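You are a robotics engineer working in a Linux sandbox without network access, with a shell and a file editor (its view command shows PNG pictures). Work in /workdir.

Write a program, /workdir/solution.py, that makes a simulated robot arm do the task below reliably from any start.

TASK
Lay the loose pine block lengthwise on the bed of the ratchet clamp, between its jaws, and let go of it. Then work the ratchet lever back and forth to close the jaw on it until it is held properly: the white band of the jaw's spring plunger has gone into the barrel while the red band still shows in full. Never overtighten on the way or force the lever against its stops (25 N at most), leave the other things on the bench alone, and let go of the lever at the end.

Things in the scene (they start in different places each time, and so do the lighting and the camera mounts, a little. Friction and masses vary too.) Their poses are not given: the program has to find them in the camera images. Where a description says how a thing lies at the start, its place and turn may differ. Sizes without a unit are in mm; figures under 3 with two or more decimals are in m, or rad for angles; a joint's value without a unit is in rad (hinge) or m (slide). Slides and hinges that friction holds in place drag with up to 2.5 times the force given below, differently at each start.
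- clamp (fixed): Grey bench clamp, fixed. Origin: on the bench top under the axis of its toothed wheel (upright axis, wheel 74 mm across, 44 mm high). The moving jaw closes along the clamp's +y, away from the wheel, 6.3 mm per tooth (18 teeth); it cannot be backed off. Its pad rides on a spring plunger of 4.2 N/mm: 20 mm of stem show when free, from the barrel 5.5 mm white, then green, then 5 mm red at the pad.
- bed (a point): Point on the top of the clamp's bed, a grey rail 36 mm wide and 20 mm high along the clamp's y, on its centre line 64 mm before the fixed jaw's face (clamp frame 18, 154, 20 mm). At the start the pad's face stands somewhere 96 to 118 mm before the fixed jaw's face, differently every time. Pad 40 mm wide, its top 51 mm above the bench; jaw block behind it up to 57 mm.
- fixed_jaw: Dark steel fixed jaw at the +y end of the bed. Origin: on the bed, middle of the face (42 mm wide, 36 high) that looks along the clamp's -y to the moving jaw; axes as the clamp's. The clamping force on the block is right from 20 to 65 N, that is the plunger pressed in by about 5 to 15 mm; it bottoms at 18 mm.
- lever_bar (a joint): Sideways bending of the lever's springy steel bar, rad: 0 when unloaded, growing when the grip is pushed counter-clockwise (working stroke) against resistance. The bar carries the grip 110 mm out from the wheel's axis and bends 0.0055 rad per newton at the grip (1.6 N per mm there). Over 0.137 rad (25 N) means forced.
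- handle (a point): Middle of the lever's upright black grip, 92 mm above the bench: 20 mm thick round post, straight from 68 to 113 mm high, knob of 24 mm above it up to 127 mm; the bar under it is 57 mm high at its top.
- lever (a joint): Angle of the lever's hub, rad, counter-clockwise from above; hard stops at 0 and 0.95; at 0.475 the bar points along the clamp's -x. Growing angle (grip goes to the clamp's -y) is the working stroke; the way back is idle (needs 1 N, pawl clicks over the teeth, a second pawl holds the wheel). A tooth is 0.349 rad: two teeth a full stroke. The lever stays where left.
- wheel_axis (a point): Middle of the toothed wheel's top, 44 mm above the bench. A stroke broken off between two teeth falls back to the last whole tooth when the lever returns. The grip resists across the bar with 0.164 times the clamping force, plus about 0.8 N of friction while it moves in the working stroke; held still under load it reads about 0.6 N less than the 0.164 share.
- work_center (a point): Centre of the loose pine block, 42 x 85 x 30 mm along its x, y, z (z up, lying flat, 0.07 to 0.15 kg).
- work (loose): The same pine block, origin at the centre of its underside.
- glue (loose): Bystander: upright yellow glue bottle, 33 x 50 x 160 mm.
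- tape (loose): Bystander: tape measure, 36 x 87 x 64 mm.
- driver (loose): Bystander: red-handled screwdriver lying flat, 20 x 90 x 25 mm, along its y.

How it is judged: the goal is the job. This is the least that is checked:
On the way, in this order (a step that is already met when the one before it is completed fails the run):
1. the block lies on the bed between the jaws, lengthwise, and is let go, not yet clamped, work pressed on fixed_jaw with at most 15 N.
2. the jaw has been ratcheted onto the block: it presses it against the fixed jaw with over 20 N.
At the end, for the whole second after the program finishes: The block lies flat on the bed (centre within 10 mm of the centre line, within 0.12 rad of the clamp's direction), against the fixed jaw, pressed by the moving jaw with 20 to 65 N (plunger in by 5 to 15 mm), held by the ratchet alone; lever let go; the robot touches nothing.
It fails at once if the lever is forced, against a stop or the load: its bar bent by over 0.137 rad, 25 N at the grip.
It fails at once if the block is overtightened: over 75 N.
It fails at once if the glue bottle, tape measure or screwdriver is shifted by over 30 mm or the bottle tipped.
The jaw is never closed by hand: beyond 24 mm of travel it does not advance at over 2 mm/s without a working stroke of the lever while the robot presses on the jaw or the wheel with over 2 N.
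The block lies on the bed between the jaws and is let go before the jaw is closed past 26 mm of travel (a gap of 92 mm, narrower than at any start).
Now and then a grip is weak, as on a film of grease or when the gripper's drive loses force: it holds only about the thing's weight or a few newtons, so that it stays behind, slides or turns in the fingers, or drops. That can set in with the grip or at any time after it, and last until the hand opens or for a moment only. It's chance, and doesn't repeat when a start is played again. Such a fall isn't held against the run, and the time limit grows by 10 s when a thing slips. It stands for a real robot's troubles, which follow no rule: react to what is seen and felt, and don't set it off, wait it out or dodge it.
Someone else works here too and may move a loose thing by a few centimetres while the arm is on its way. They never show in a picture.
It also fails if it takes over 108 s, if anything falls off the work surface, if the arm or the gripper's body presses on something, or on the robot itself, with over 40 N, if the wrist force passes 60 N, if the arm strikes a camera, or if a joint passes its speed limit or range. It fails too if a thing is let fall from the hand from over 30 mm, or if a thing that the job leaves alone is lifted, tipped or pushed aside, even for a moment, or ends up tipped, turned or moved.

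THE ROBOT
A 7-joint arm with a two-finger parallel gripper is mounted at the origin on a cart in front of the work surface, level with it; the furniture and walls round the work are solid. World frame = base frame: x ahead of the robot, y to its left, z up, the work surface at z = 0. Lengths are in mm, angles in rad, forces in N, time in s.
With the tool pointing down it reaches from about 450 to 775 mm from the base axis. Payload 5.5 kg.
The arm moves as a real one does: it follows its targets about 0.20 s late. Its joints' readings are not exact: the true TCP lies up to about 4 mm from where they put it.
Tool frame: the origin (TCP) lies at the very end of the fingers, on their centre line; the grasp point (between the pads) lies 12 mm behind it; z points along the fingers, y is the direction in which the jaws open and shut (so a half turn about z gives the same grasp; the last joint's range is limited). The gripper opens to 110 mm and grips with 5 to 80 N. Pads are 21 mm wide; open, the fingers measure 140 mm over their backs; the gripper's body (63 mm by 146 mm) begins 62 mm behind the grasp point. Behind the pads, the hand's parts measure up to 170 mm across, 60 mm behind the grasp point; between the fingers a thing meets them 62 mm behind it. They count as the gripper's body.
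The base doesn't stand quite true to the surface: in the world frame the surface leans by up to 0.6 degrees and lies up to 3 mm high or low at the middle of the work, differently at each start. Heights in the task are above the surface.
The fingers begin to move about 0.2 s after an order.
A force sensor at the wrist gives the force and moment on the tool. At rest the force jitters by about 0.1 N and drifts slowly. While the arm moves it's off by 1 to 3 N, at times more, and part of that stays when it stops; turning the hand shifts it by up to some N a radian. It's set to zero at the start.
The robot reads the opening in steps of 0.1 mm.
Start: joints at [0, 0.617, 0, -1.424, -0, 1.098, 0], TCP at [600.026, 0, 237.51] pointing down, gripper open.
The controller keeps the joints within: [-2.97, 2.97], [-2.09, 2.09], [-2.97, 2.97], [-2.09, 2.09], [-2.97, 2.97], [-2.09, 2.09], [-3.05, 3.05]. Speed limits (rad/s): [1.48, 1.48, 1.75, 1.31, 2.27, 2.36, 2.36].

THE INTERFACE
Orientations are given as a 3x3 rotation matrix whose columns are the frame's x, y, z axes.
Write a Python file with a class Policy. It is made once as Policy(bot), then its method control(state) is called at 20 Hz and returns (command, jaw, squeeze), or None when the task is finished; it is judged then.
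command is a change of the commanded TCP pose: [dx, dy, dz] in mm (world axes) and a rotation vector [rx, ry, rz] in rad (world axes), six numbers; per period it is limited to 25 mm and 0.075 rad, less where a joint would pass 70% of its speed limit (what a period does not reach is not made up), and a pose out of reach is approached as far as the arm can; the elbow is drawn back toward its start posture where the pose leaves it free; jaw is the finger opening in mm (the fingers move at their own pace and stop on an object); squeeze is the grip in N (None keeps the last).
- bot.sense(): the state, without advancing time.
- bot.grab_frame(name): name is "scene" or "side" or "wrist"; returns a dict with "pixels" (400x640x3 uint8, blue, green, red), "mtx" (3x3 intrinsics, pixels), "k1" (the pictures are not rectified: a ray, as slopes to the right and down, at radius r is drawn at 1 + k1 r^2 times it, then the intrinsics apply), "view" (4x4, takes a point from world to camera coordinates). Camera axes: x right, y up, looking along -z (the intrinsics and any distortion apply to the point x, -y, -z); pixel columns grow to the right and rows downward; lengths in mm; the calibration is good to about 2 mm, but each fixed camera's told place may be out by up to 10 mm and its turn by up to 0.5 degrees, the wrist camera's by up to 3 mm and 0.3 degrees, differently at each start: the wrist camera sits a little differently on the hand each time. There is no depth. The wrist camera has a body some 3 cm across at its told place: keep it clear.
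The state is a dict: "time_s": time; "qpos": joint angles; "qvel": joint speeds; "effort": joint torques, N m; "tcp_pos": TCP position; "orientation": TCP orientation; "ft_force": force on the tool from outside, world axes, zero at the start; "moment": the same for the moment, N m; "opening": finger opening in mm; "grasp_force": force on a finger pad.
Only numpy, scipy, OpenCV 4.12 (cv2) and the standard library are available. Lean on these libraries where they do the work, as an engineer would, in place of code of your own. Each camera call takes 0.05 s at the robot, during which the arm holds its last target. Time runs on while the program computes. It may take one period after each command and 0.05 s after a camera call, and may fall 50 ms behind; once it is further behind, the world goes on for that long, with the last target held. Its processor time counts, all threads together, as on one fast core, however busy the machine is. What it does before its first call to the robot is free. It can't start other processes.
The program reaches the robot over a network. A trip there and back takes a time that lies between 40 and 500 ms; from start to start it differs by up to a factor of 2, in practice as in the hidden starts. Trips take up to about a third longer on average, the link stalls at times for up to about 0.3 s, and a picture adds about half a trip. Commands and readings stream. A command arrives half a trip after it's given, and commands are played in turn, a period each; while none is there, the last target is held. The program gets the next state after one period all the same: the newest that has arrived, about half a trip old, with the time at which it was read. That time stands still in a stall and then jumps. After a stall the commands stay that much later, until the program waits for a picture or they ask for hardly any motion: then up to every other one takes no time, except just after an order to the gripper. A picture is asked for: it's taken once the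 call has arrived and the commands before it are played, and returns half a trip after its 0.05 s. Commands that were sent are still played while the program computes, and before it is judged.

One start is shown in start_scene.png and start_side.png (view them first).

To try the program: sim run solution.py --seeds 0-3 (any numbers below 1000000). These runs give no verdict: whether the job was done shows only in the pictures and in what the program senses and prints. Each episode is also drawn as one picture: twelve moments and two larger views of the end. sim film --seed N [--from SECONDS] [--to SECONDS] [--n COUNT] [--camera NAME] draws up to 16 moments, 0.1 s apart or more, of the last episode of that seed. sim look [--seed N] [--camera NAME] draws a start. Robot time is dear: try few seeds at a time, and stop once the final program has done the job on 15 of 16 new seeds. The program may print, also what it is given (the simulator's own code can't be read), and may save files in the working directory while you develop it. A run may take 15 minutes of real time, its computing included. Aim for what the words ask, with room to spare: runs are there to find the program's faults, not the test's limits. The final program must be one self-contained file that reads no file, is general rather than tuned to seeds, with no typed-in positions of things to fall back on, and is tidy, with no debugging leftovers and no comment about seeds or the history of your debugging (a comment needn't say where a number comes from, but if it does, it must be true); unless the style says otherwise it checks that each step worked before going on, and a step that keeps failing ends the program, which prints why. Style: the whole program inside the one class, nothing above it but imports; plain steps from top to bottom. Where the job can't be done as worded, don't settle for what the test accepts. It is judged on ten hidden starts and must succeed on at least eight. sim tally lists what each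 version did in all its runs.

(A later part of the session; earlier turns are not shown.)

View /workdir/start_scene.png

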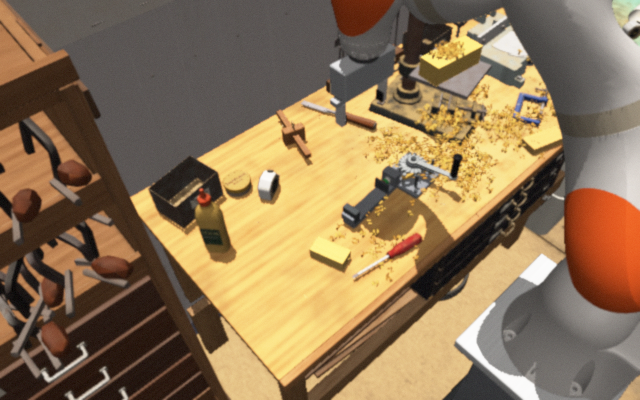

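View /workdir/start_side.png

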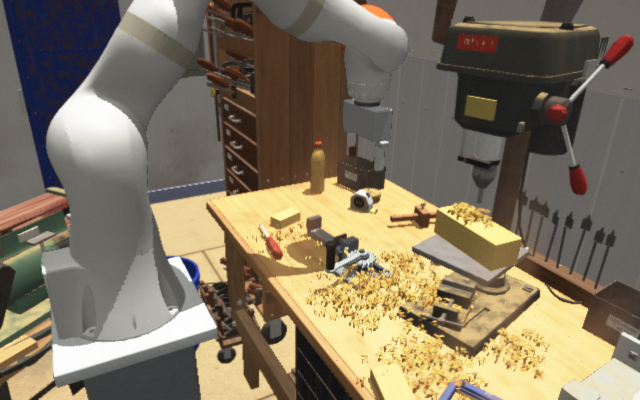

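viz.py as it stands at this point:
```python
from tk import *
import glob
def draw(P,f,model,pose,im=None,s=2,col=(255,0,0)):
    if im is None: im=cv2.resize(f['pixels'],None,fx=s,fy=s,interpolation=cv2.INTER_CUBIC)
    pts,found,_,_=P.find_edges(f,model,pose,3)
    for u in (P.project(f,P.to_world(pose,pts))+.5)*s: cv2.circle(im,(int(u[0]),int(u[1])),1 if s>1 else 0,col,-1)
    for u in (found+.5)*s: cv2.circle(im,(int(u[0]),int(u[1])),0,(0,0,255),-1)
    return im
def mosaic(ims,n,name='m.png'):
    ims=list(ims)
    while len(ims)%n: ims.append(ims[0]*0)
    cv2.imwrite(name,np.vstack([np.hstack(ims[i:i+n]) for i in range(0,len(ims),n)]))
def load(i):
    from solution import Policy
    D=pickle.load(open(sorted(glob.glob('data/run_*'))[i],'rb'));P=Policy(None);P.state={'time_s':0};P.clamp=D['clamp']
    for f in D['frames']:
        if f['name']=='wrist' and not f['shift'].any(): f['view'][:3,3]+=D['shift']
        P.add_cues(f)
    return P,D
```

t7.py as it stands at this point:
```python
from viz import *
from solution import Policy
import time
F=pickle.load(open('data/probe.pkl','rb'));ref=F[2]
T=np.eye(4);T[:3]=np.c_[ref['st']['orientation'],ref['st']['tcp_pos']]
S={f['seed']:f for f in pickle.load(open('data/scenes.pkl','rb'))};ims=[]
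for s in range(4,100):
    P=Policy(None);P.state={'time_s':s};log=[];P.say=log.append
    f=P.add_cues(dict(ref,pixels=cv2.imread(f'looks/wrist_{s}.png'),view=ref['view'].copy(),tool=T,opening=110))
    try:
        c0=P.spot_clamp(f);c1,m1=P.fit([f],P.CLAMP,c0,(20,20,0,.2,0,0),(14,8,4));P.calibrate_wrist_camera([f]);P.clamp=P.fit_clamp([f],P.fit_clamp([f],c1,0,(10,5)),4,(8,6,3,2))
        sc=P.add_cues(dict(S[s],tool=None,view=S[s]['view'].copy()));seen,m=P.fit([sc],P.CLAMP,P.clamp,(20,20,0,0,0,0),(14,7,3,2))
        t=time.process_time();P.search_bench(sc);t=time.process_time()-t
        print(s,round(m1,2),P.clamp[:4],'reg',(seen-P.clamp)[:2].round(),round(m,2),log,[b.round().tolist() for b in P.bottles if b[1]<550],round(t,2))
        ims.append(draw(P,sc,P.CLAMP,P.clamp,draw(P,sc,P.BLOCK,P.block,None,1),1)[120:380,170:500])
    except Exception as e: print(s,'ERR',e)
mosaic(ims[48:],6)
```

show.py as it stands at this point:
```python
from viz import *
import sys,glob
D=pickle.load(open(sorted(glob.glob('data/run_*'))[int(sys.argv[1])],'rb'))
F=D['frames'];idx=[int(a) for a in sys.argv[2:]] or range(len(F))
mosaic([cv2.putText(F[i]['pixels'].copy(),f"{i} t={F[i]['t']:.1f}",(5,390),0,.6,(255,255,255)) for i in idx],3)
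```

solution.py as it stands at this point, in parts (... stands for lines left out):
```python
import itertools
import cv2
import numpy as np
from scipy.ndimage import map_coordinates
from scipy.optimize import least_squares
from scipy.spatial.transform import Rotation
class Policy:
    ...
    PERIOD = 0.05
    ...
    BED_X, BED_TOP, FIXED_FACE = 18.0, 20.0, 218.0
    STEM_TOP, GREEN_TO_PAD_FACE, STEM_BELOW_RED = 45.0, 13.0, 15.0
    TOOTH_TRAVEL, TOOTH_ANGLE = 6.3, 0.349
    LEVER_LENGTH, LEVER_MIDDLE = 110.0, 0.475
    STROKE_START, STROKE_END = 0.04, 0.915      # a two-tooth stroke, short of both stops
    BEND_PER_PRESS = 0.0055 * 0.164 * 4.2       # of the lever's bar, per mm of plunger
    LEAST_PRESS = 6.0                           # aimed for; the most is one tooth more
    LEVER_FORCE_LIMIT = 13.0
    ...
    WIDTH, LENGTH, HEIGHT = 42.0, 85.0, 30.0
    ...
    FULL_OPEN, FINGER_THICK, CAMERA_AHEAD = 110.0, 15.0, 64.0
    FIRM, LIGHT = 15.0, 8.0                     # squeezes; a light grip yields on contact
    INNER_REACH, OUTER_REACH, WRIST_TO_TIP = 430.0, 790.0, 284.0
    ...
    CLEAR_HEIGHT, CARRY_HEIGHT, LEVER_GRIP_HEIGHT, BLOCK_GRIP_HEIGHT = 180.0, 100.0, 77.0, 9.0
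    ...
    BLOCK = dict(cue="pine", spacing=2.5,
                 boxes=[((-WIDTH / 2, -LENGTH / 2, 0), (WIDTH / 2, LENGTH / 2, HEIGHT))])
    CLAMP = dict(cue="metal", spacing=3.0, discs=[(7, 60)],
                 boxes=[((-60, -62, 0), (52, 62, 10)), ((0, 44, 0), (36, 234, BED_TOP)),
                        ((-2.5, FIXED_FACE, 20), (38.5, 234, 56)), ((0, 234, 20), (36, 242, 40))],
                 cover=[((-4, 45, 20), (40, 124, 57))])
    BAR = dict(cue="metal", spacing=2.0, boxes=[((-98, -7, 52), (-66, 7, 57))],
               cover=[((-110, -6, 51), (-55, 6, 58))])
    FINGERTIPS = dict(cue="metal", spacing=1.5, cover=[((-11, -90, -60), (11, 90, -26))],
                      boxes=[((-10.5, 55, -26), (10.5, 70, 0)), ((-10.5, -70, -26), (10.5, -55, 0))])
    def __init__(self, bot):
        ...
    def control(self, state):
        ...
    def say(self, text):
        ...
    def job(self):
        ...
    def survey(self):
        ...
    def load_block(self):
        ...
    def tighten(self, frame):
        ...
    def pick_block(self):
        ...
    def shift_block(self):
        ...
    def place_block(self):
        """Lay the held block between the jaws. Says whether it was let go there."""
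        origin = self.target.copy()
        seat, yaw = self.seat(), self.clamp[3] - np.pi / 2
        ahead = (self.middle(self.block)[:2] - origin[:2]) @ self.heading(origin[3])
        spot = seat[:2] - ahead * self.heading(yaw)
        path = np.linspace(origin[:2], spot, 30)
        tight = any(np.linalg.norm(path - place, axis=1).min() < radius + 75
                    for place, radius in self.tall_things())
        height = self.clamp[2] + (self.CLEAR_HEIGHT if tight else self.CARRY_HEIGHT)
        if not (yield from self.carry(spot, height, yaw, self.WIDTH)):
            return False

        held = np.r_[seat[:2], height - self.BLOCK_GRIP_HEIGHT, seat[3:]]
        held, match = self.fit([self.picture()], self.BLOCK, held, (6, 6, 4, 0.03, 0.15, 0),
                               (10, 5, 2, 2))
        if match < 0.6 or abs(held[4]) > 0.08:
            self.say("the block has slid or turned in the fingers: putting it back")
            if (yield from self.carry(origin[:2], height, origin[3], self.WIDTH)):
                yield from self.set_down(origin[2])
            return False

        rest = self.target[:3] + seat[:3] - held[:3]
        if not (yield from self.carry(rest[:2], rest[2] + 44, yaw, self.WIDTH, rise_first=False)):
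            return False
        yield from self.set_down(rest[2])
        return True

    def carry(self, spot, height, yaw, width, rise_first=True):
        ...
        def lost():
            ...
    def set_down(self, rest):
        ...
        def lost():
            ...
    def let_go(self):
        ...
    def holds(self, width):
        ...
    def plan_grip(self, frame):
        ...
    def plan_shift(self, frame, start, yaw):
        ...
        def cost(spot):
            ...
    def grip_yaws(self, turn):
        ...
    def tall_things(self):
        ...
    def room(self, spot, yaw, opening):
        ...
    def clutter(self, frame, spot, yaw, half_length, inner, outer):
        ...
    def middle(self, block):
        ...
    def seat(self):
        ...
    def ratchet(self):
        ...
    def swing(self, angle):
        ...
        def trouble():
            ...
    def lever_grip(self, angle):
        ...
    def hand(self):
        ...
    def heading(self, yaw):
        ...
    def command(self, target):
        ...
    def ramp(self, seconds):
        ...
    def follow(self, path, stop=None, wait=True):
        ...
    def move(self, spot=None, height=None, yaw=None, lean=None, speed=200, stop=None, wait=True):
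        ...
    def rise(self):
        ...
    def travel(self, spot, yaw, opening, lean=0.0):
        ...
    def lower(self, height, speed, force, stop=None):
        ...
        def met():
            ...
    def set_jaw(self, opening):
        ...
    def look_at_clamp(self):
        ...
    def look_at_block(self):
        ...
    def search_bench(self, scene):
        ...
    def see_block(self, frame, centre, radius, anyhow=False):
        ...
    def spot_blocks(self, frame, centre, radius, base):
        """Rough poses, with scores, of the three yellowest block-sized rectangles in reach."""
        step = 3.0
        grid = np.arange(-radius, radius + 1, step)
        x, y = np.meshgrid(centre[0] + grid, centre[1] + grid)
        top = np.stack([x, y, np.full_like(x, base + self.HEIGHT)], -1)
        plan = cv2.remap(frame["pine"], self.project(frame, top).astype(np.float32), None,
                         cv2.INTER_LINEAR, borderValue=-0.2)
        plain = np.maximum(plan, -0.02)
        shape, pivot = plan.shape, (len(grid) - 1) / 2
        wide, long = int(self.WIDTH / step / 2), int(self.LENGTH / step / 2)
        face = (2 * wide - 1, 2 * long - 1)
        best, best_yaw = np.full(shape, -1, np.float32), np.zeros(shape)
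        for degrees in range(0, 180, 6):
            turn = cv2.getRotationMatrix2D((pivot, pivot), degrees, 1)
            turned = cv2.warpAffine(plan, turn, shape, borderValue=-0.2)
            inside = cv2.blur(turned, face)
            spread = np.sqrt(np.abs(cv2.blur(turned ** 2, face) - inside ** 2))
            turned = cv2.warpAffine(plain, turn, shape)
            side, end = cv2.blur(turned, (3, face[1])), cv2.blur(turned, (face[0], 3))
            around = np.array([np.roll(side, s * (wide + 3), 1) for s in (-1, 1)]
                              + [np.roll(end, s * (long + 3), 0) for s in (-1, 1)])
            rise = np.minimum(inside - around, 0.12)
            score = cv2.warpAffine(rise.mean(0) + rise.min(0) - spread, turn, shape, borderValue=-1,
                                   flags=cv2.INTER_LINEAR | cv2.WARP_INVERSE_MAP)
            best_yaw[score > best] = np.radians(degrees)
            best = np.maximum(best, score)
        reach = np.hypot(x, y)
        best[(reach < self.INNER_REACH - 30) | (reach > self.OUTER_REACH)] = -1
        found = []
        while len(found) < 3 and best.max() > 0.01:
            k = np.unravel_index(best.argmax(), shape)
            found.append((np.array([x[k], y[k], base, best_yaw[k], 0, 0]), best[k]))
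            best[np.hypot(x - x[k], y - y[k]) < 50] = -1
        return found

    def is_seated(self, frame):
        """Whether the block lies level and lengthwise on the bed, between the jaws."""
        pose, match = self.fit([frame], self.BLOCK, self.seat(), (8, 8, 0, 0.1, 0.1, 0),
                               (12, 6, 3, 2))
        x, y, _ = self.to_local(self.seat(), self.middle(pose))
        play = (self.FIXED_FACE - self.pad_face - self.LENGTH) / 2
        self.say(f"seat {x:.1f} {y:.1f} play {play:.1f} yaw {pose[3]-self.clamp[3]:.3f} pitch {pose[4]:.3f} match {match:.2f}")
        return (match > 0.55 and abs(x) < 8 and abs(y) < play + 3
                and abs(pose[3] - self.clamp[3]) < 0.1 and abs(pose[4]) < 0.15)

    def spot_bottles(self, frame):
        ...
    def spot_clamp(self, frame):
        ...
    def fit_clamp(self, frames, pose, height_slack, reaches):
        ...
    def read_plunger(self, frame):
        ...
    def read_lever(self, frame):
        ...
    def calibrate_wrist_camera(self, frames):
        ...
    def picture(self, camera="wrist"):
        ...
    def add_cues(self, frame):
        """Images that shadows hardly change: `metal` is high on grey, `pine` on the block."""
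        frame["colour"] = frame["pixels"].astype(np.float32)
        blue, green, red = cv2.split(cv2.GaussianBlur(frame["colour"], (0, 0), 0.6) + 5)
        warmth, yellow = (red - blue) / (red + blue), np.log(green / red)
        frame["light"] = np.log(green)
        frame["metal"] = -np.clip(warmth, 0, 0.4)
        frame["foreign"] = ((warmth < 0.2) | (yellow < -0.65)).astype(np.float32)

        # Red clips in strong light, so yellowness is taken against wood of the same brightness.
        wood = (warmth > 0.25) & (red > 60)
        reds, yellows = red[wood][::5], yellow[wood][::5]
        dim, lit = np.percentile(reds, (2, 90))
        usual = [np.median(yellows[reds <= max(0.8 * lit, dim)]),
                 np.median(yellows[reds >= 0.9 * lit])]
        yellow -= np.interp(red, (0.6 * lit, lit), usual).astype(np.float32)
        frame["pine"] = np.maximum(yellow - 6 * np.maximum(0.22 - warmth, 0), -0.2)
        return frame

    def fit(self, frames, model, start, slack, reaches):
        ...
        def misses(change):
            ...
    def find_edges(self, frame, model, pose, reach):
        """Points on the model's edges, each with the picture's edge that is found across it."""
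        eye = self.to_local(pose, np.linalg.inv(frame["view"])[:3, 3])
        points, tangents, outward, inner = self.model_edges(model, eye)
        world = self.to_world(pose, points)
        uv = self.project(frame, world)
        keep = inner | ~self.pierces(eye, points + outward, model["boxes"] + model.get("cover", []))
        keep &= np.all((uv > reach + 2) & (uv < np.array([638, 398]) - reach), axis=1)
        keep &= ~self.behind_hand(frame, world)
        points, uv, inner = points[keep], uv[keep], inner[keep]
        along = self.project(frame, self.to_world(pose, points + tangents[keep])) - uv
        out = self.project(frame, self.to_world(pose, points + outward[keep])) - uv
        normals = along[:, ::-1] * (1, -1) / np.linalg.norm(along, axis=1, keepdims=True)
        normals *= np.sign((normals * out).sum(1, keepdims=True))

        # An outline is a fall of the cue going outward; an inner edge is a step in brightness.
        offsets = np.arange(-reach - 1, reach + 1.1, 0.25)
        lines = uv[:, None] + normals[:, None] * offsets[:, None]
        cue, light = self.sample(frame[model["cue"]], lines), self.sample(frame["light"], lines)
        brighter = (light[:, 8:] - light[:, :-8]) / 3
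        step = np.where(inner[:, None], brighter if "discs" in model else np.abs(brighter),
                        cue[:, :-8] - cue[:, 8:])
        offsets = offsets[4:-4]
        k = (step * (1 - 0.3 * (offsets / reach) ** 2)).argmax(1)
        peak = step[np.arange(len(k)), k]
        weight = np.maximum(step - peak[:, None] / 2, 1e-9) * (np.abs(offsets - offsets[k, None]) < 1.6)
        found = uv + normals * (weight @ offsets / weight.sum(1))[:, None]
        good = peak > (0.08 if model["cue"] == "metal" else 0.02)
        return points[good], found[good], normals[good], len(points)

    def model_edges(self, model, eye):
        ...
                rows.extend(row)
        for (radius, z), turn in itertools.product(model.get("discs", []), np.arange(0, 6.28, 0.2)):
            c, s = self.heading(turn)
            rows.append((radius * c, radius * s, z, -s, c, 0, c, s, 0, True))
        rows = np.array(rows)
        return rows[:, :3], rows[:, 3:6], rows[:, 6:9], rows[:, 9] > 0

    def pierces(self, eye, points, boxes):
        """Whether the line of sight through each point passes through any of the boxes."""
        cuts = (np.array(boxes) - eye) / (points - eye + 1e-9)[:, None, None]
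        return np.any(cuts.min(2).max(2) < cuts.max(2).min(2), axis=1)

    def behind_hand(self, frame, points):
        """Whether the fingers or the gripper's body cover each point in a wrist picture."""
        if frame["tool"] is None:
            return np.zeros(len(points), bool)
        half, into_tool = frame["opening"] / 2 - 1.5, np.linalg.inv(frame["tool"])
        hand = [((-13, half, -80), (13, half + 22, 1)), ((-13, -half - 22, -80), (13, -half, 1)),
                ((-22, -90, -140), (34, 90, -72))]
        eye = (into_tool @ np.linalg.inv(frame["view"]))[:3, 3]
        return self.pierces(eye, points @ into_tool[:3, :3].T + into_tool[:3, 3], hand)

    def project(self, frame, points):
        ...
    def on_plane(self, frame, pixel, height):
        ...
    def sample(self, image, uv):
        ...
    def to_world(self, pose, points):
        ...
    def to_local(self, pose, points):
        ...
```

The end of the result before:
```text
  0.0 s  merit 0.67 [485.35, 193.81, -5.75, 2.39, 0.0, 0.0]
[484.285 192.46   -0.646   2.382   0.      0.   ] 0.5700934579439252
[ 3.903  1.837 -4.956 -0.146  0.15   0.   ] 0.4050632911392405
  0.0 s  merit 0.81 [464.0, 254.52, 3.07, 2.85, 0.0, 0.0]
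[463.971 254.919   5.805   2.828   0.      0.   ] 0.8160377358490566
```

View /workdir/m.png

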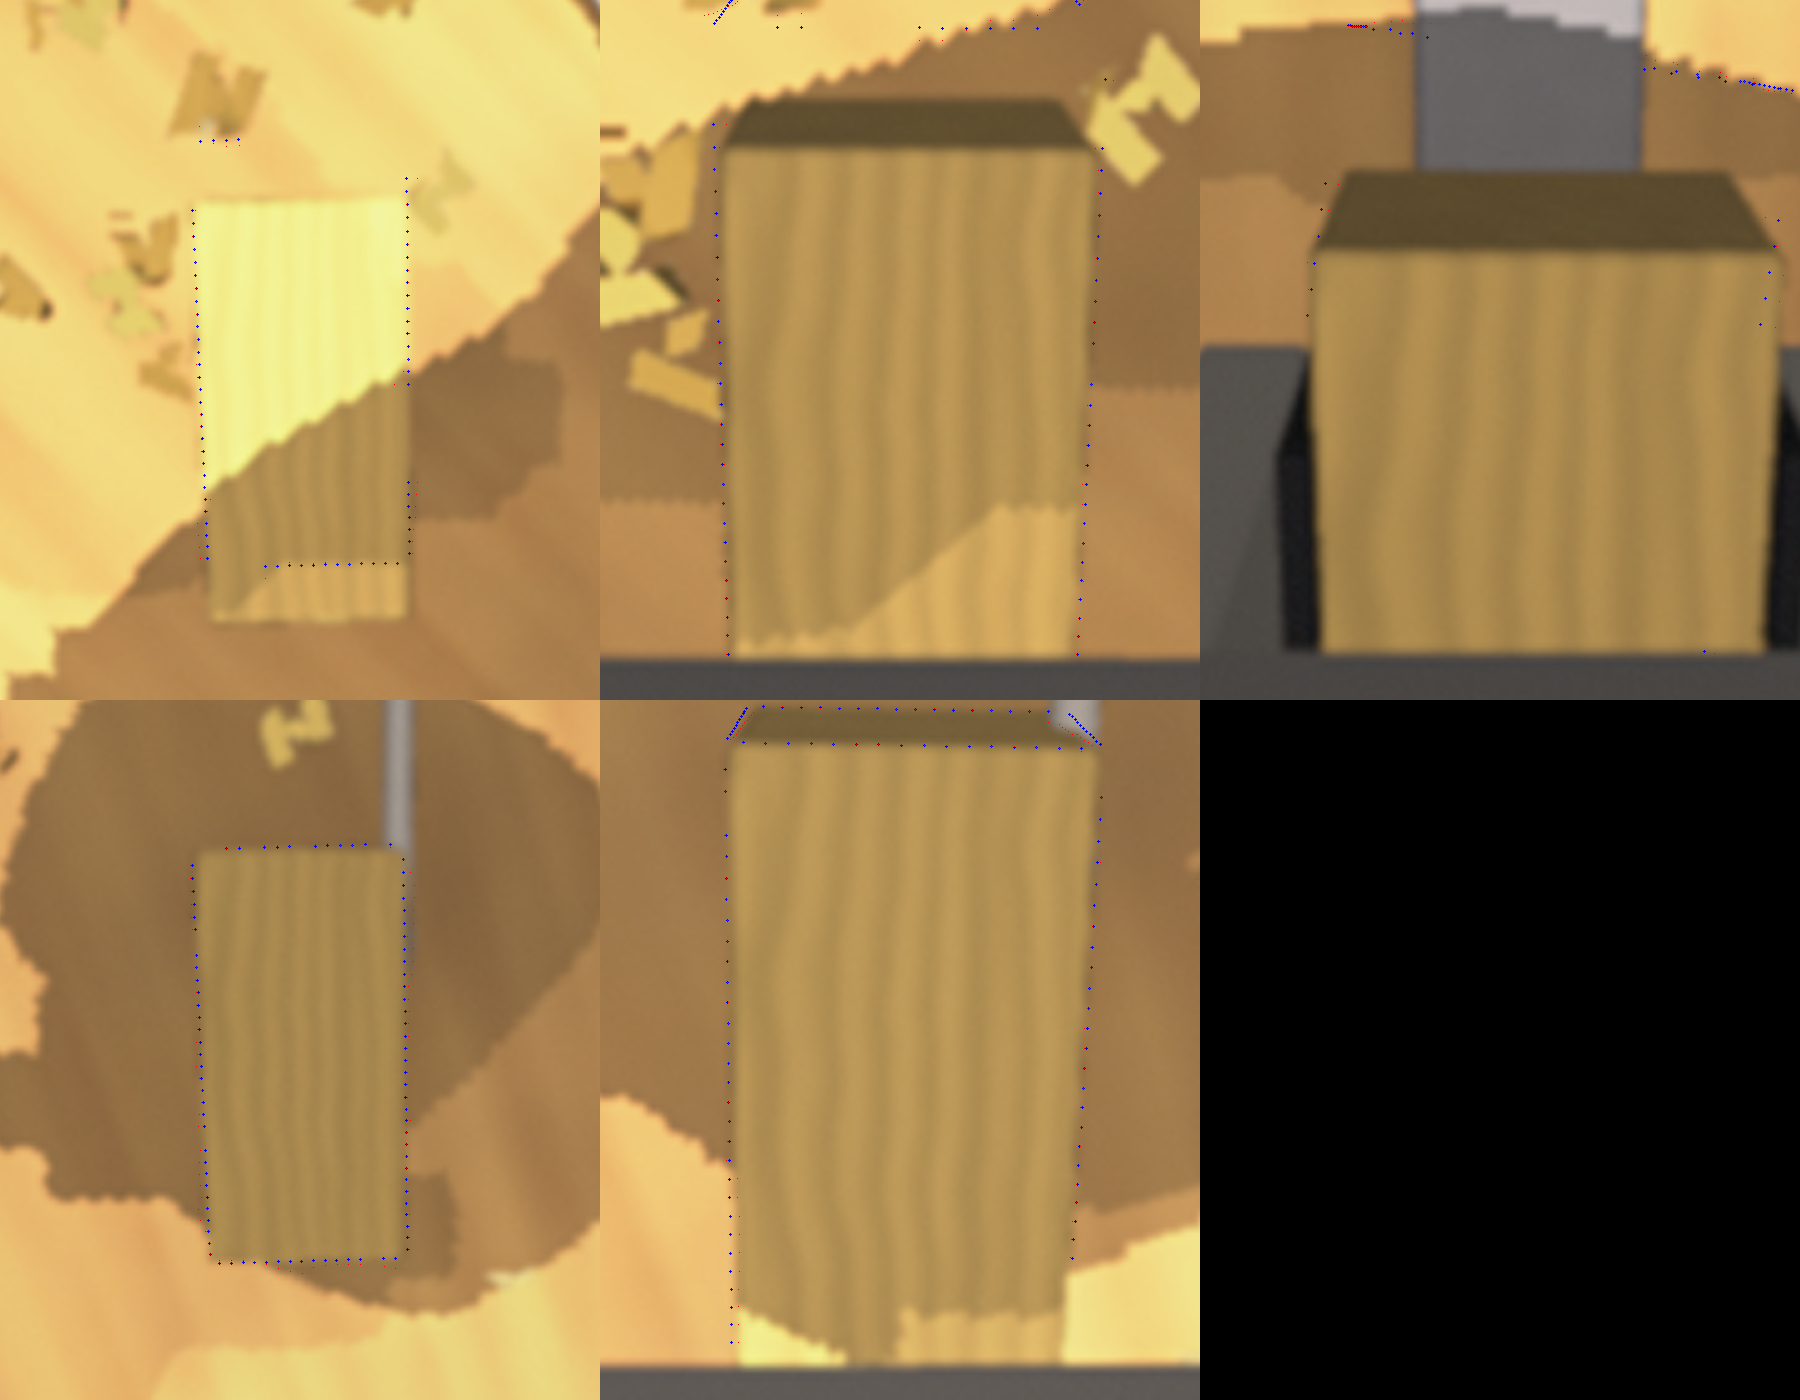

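```bash
cd /workdir; python3 -c "
from viz import *
P,D=load(-1);T=D['trace'];np.set_printoptions(precision=1)
print(T[(T[:,0]>60.3)&(T[:,0]<63.2)][::2][:,[0,1,2,3,7,9,10,11,12,13,14]])
mosaic([f['pixels'] for f in D['frames'] if 55<f['t']<66],3)"
```

View /workdir/m.png

```text
[[60.3583 484.6069212025838 192.76030924394135 34.377932485905575 192.7493538640631 -2.328238544990871 0.0 0.6833336779720193 -1.3590945151570146 0.8171021876164095
  72.065]
 [60.45 484.5988508914284 192.74929305258493 31.462622661223087 192.7493538640631 -2.328238544990871 0.0 1.058892544954541 -1.4476130269030851 0.10408574098869862
  72.065]
 [60.5583 484.6001365740868 192.7438269413291 27.876276527509624 192.7493538640631 -2.328238544990871 0.0 0.33029817113569904 -1.0923900139689922 0.1060090330543261
  72.065]
 [60.6583 484.59560872180384 192.74310697157233 24.502786638469296 192.7493538640631 -2.328238544990871 0.0 0.5781929880491324 -1.2274069021391347 0.5285721764922243
  72.065]
 [60.7583 484.59442453319355 192.74478082287973 21.111931698228947 192.7493538640631 -2.328238544990871 0.0 0.6688432538845993 -1.2766959046015132 0.4386258703868086
  72.065]
 [60.8583 484.5991674784825 192.74969699521176 17.722023017877884 192.7493538640631 -2.328238544990871 0.0 0.45471482105968675 -1.1092779830748791 -0.07964874404624286
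  72.065]
 [60.9583 484.59306907873025 192.7340759701656 14.336249563773453 192.7493538640631 -2.328238544990871 0.0 0.28219935740599283 -1.5054526115401976 0.43992785808771295
  72.065]
 [61.0583 484.57665287008274 192.73881965496207 11.244943053223158 192.7493538640631 -2.328238544990871 0.0 0.18864047895950395 -1.3079192387683105 0.23695466131211262
  72.065]
 [61.1583 484.55146002428717 192.7346558654772 9.04554644947926 192.7493538640631 -2.328238544990871 0.0 0.6971932156810726 -0.7531325276474825 0.2682358693476953
  72.065]
 [61.25 484.553662426753 192.73316478137605 7.994752807191351 192.7493538640631 -2.328238544990871 0.0 0.659747398062815 -1.0872539400723196 0.2613649079584035 72.065]
 [61.35 484.56164349971084 192.73861327501368 7.513557693490401 192.7493538640631 -2.328238544990871 0.0 0.5195624925161335 -1.0422592113821278 0.12731913814080426
  72.065]
 [61.45 484.5763984798158 192.73617008768008 7.347129796422047 192.7493538640631 -2.328238544990871 0.0 0.40347740857805664 -0.9908550234384569 0.33599767048844886
  72.065]
 [61.5583 484.58757093150274 192.74404896122812 7.2848233789725665 192.7493538640631 -2.328238544990871 0.0 0.5108860434403726 -0.9875845363241058 0.2288139933147963
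  72.065]
 [61.6583 484.57967116860203 192.74244157255768 7.261259685300329 192.7493538640631 -2.328238544990871 0.0 0.47818162167319533 -0.8876954527297019 0.2271050039365286
  72.065]
 [61.7583 484.58376514644976 192.74329469353262 7.259936541820392 192.7493538640631 -2.328238544990871 0.0 0.42336340443358933 -0.9865157856343754 0.42373013628464823
  52.055]
 [61.85 484.5870462721389 192.747874512573 7.267845532919534 192.7493538640631 -2.328238544990871 0.0 0.3247186846088382 -1.1183011541127363 0.9987098335638185 41.905]
 [61.95 484.5815814141788 192.737345390023 7.2651929043816565 192.7493538640631 -2.328238544990871 0.0 0.40065754946971843 -1.1208763499582197 0.9939918014689219 41.905]
 [62.0583 484.5742758714574 192.75105945573364 7.257733115593995 192.7493538640631 -2.328238544990871 0.0 0.3567792957423715 -0.9360883543301374 0.513058171471641
  41.905]
 [62.1583 484.5879796709121 192.752400385692 7.262327090481554 192.7493538640631 -2.328238544990871 0.0 0.4708194689401102 -0.9523280548442108 0.5231823942110885 41.905]
 [62.2583 484.5259584666287 192.73359146357382 7.641403333308528 192.7493538640631 -2.328238544990871 0.0 0.6484702324310533 -0.9279064266865062 -1.8302661527063395
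  41.905]
 [62.3583 484.4015144806498 192.66332706294105 12.344878329142093 192.7493538640631 -2.328238544990871 0.0 1.288478004002466 -1.6219131173159629 -2.3465817496126506
  41.905]
 [62.45 484.4920646766597 192.72674509652353 23.260420101607373 192.7493538640631 -2.328238544990871 0.0 0.5466485054019359 0.14693315915302196 -1.9565017154342872
  41.905]
 [62.55 484.7096000612294 192.83891011352188 39.63656292853045 192.7493538640631 -2.328238544990871 0.0 -0.3108511634434847 -0.02733563056419787 -0.7701721231141831
  12.18]
 [62.6583 484.86933215957276 192.8802712118497 59.43107666473751 192.7493538640631 -2.328238544990871 0.0 -0.04657812060461093 -1.4867810168980922 -0.497682112114357
  1.305]
 [62.75 484.98189978277435 192.91682109967067 75.36135162477268 192.7493538640631 -2.328238544990871 0.0 1.3741889168190924 -0.7211522782125455 1.7950073839470257 0.435]
 [62.85 484.98133390432866 192.86380166528664 86.10488553675285 192.7493538640631 -2.328238544990871 0.0 0.3154319840608478 -1.274460115671924 1.3499618586452897 0.435]
 [62.95 484.7675891530456 192.86270898868588 90.47237046253707 192.7493538640631 -2.328238544990871 0.0 0.6470449177059351 -1.3014098834982613 0.8648826513106461 0.435]
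 [63.0583 484.6595638698597 192.77552290540456 92.1285370407341 192.7493538640631 -2.328238544990871 0.0 0.3691983732216903 -1.177250565214524 0.3876104996560777 0.435]
 [63.15 484.61073602533907 192.7597332644477 92.6172736785971 192.7493538640631 -2.328238544990871 0.0 0.602699998764405 -1.0740501974620662 0.13503582903953487 0.435]]
```

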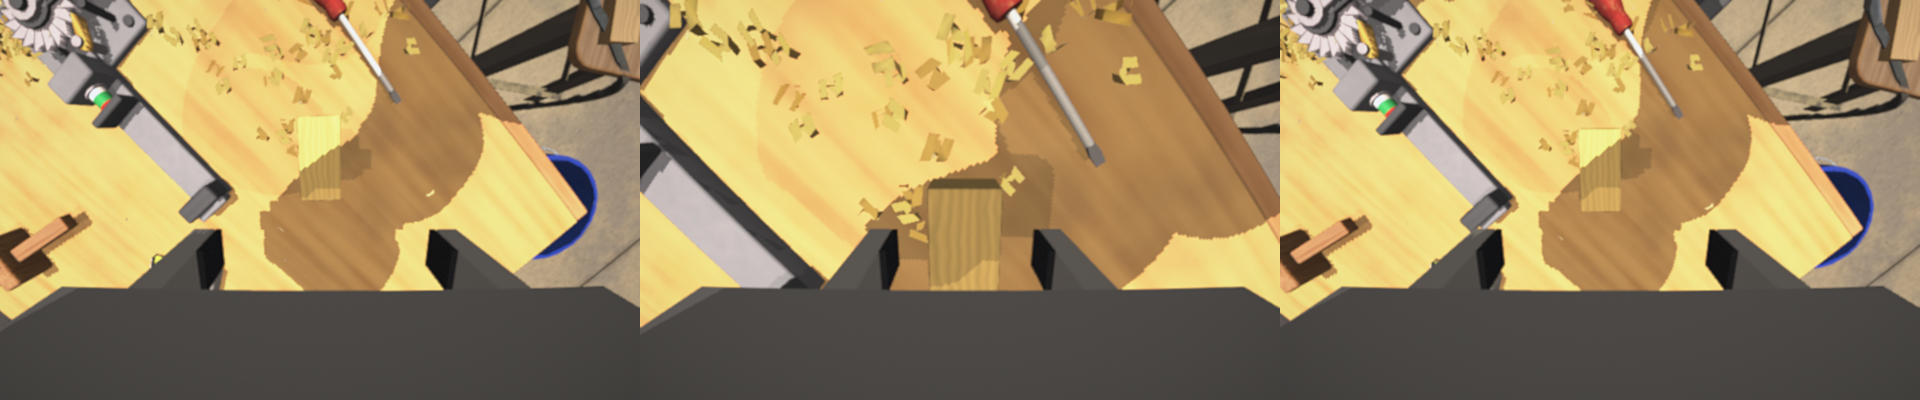

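```bash
cd /workdir; python3 - <<'E'
s=open('solution.py').read()
s=s.replace("np.interp(red, (0.6 * lit, lit), usual)","np.interp(red, (0.8 * lit, 0.95 * lit), usual)")
s=s.replace("# Red clips in strong light, so yellowness is taken against wood of the same brightness.","# Red clips in strong light, so lit and shaded wood each get their own usual yellowness.")
a=s.index('        plain = np.maximum(plan, -0.02)');b=s.index('            best_yaw[score > best]')
s=s[:a]+'''        shape, pivot = plan.shape, (len(grid) - 1) / 2
        wide, long = round(self.WIDTH / step / 2), round(self.LENGTH / step / 2)
        best, best_yaw = np.full(shape, -1, np.float32), np.zeros(shape)
        for degrees in range(0, 180, 6):
            turn = cv2.getRotationMatrix2D((pivot, pivot), degrees, 1)
            turned = cv2.warpAffine(plan, turn, shape, borderValue=-0.2)
            falls = []
            for axis, half, edge in ((1, wide, (1, 2 * long - 3)), (0, long, (2 * wide - 3, 1))):
                fall = np.clip(np.roll(turned, 1, axis) - np.roll(turned, -1, axis), -0.06, 0.06)
                fall = cv2.blur(fall, edge)
                falls += [np.roll(fall, -half, axis), -np.roll(fall, half, axis)]
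            dull = cv2.blur(np.maximum(-0.03 - turned, 0), (2 * wide - 3, 2 * long - 3))
            score = 2 * np.mean(falls, 0) + np.min(falls, 0) - dull
            score = cv2.warpAffine(score, turn, shape, borderValue=-1,
                                   flags=cv2.INTER_LINEAR | cv2.WARP_INVERSE_MAP)
'''+s[b:]
s=s.replace('''"""Rough poses, with scores, of the three yellowest block-sized rectangles in reach."""''','''"""Rough poses and scores of the block-sized rectangles that stand out as yellow."""''')
s=s.replace("keep &= ~self.behind_hand(frame, world)","keep &= ~self.behind_hand(frame, self.to_world(pose, points - 2 * outward))")
s=s.replace('''        world = self.to_world(pose, points)
        uv = self.project(frame, world)
''','''        uv = self.project(frame, self.to_world(pose, points))
''')
s=s.replace('''    def pierces(self, eye, points, boxes):
        """Whether the line of sight through each point passes through any of the boxes."""
        cuts = (np.array(boxes) - eye) / (points - eye + 1e-9)[:, None, None]
        return np.any(cuts.min(2).max(2) < cuts.max(2).min(2), axis=1)''','''    def pierces(self, eye, points, boxes, limit=np.inf):
        """Whether the line of sight to each point meets a box, within `limit` times as far."""
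        cuts = (np.array(boxes) - eye) / (points - eye + 1e-9)[:, None, None]
        return np.any(cuts.min(2).max(2) < np.minimum(cuts.max(2).min(2), limit), axis=1)''')
s=s.replace("into_tool[:3, 3], hand)","into_tool[:3, 3], hand, limit=1)")
s=s.replace('''        held, match = self.fit([self.picture()], self.BLOCK, held, (6, 6, 4, 0.03, 0.15, 0),
                               (10, 5, 2, 2))
''','''        held, match = self.see_held_block(self.picture(), held)
''')
s=s.replace('''    def is_seated(self''','''    def see_held_block(self, frame, expected):
        """The block's pose between the fingers, where it may have slid along or turned."""
        along = np.r_[self.heading(expected[3] + np.pi / 2), 0, 0, 0, 0]
        fits = [self.fit([frame], self.BLOCK, expected + slide * along, (4, 4, 4, 0.02, 0.1, 0),
                         (8, 4, 2, 2)) for slide in (0, -7, 7, -14, 14)]
        self.say(f"held {[((p - expected).round(2).tolist(), round(float(m), 2)) for p, m in [max(fits, key=lambda fit: fit[1])]]}")
        return max(fits, key=lambda fit: fit[1])

    def is_seated(self''')
open('solution.py','w').write(s)
E
cat > t10.py <<'E'
from viz import *
import sys
ims=[]
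for r in range(int(sys.argv[1]),len(glob.glob('data/run_*'))):
    P,D=load(r);F=D['frames'];P.pad_face=P.read_plunger(F[2])[0]
    P.say=lambda t:print('   ',t);prev=None
    for i,f in enumerate(F):
        if f['name']=='scene': print(r,i,'scene',end='');P.search_bench(f);continue
        if i<3:continue
        z=f['tool'][2,3]-P.clamp[2];yaw=np.arctan2(-f['tool'][0,1],f['tool'][1,1]);loc=P.to_local(P.clamp,f['tool'][:3,3])
        if f['opening']>108 and z>165:
            if np.hypot(loc[0]+95,loc[1]-108)<40 and abs(yaw-P.clamp[3])<.02: print(r,i,'clamp',np.round(P.read_plunger(f),1),end='');P.pad_face=P.read_plunger(f)[0];P.is_seated(f);continue
            print(r,i,'high',end='');p=P.see_block(f,f['tool'][:2,3]+30*P.heading(yaw),150,True);prev=(f,p)
        elif 30<z<70 and prev and prev[1] is not None:
            p,m=P.fit([prev[0],f],P.BLOCK,prev[1],(4,4,2,.05,0,0),(6,3,2));print(r,i,'low',p-prev[1],round(m,2),round(P.fit([f],P.BLOCK,p,(.3,.3,0,0,0,0),(3,))[1],2))
        elif 38<f['opening']<46:
            s=P.seat();print(r,i,end='');P.see_held_block(f,np.r_[s[:2],f['tool'][2,3]-9,s[3:]])
E
python3 t10.py 0; python3 t7.py > t7.txt; grep -c merit t7.txt; grep ERR t7.txt; grep -o "^[0-9]* \|merit [^]]*" t7.txt | paste - - | sort -k3 | head
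```

```text
0 0 scene    merit 1.06 [494.5, 300.4, -4.52, 0.07, 0.0, 0.0]
0 3 high    merit 1.07 [485.63, 317.11, -4.52, 0.08, 0.0, 0.0]
0 4 low [-0.452  0.42  -0.725 -0.004  0.     0.   ] 0.92 0.94
0 5    held [([-0.06, 0.35, 0.45, -0.0, 0.01, 0.0], 0.88)]
0 6 clamp [99.6  8.7]    seat 0.8 1.4 play 16.7 yaw 0.000 pitch -0.009 match 0.94
0 24 clamp [132.9   8.9]    seat 0.6 1.0 play 0.1 yaw 0.010 pitch 0.054 match 0.97
1 0 scene    merit 1.10 [583.99, 382.54, -3.9, 1.98, 0.0, 0.0]
1 3 high    merit 1.16 [600.01, 376.94, -3.9, 1.99, 0.0, 0.0]
1 4 low [-0.302 -0.384 -0.175  0.003  0.     0.   ] 0.99 0.97
1 5 high    merit 1.18 [558.97, 359.78, -3.9, 1.99, 0.0, 0.0]
1 6 low [-0.262 -0.363 -0.786  0.01   0.     0.   ] 0.88 0.9
1 7    held [([-0.03, 0.46, 0.79, -0.01, 0.01, 0.0], 0.84)]
1 8 clamp [107.3   8.9]    seat 1.1 -0.5 play 12.9 yaw 0.002 pitch 0.004 match 0.93
1 12 clamp [133.    7.3]    seat 1.2 1.2 play 0.0 yaw 0.010 pitch 0.046 match 0.94
2 0 scene    merit 1.06 [494.72, 300.32, -4.33, 0.07, 0.0, 0.0]
2 3 high    merit 1.03 [485.59, 317.29, -4.33, 0.08, 0.0, 0.0]
2 4 low [-0.291  0.48  -1.94  -0.002  0.     0.   ] 0.93 0.94
2 5    held [([-0.07, 0.3, 0.3, -0.0, 0.01, 0.0], 0.88)]
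2 6 clamp [99.7  8.8]    seat 0.7 1.4 play 16.6 yaw -0.002 pitch -0.004 match 0.99
2 11 clamp [132.9   7.4]    seat 0.9 1.2 play 0.0 yaw 0.013 pitch 0.059 match 0.98
3 0 scene    merit 1.09 [461.24, 258.19, 3.07, 2.82, 0.0, 0.0]
3 3 high    merit 1.06 [464.2, 254.84, 3.07, 2.83, 0.0, 0.0]
3 4 low [-0.147  0.479  0.084 -0.001  0.     0.   ] 0.91 0.88
3 5    held [([0.28, 1.02, -3.56, -0.01, 0.01, 0.0], 0.87)]
3 6 clamp [115.8   9. ]    seat 0.4 1.6 play 8.6 yaw -0.008 pitch -0.001 match 0.93
3 9 clamp [133.6   7.3]    seat 0.2 1.2 play -0.3 yaw 0.003 pitch 0.044 match 0.91
4 0 scene    merit 0.91 [490.49, 204.44, -5.75, 2.37, 0.0, 0.0]
4 3 high    merit 1.06 [493.61, 202.6, -5.75, 2.38, 0.0, 0.0]
4 4 low [ 0.084 -0.035  2.511 -0.001  0.     0.   ] 0.94 0.87
4 5    held [([1.01, 14.48, -0.49, -0.01, 0.02, 0.0], 0.82)]
4 6 high    merit 0.97 [493.9, 203.14, -2.28, 2.38, -0.01, -0.01]
4 7 clamp [111.8   8.9]    seat 0.9 -11.1 play 10.6 yaw -0.005 pitch -0.089 match 0.38
4 8 scene    merit 0.87 [692.42, -377.62, -5.75, 0.56, 0.0, 0.0]
4 9 high    merit 1.06 [493.63, 202.51, -5.75, 2.38, 0.0, 0.0]
4 10 low [ 0.1    0.003  2.45  -0.001  0.     0.   ] 0.92 0.83
4 11 high    merit 0.95 [493.71, 203.07, -2.55, 2.38, -0.01, -0.01]
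4 12 clamp [111.8   8.9]    seat 0.3 -11.8 play 10.6 yaw 0.015 pitch -0.122 match 0.43
4 13 scene    merit 0.87 [692.68, -377.82, -5.75, 0.55, 0.0, 0.0]
4 14 high    merit 1.06 [493.62, 202.47, -5.75, 2.38, 0.0, 0.0]
4 15 low [ 0.094  0.026  2.427 -0.001  0.     0.   ] 0.92 0.82
4 16 high    merit 0.96 [493.83, 203.0, -2.52, 2.38, -0.01, -0.01]
4 17 clamp [111.8   8.9]    seat 0.2 -14.1 play 10.6 yaw 0.004 pitch -0.232 match 0.38
4 18 scene    merit 0.87 [692.76, -378.31, -5.75, 0.56, 0.0, 0.0]
4 19 high    merit 1.05 [493.67, 202.52, -5.75, 2.38, 0.0, 0.0]
4 20 low [ 0.063  0.007  2.423 -0.001  0.     0.   ] 0.94 0.85
4 21 high    merit 0.97 [494.42, 202.34, -2.34, 2.4, -0.01, -0.01]
4 22 clamp [111.8   8.9]    seat 0.9 -11.1 play 10.6 yaw -0.004 pitch -0.088 match 0.39
4 23 scene    merit 0.87 [692.26, -377.42, -5.75, 0.56, 0.0, 0.0]
4 24 high    merit 1.06 [494.25, 201.76, -5.75, 2.4, 0.0, 0.0]
4 25 low [ 0.091  0.089  2.341 -0.002  0.     0.   ] 0.95 0.87
4 26 high    merit 0.95 [494.41, 202.33, -2.4, 2.4, -0.01, -0.01]
4 27 clamp [111.8   8.9]    seat 0.9 -11.1 play 10.6 yaw -0.005 pitch -0.087 match 0.41
4 28 scene    merit 0.91 [692.41, -377.97, -5.75, 0.55, 0.0, 0.0]
4 29 high    merit 1.07 [494.23, 201.79, -5.75, 2.4, 0.0, 0.0]
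4 30 low [ 0.11   0.101  2.35  -0.001  0.     0.   ] 0.97 0.91
93
52 ERR no block on the bench
79 ERR no block on the bench
90 ERR no block on the bench
52 	53 
90 	91 
11 	merit 0.66 [648.03, -390.43, -4.35, 0.57, 0.0, 0.0
86 	merit 0.68 [569.87, -426.6, 0.4, 1.84, 0.0, 0.0
80 	merit 0.72 [282.09, -276.29, -7.58, -0.01, 0.0, 0.0
5 	merit 0.73 [583.01, -426.26, -5.12, 2.03, 0.0, 0.0
20 	merit 0.77 [553.82, 182.71, 1.34, 2.8, 0.0, 0.0
30 	merit 0.78 [580.52, -420.69, -4.46, 2.31, 0.0, 0.0
19 	merit 0.79 [624.56, -387.86, -0.02, 0.51, 0.0, 0.0
31 	merit 0.85 [555.6, 338.54, -3.0, 1.83, 0.0, 0.0
```

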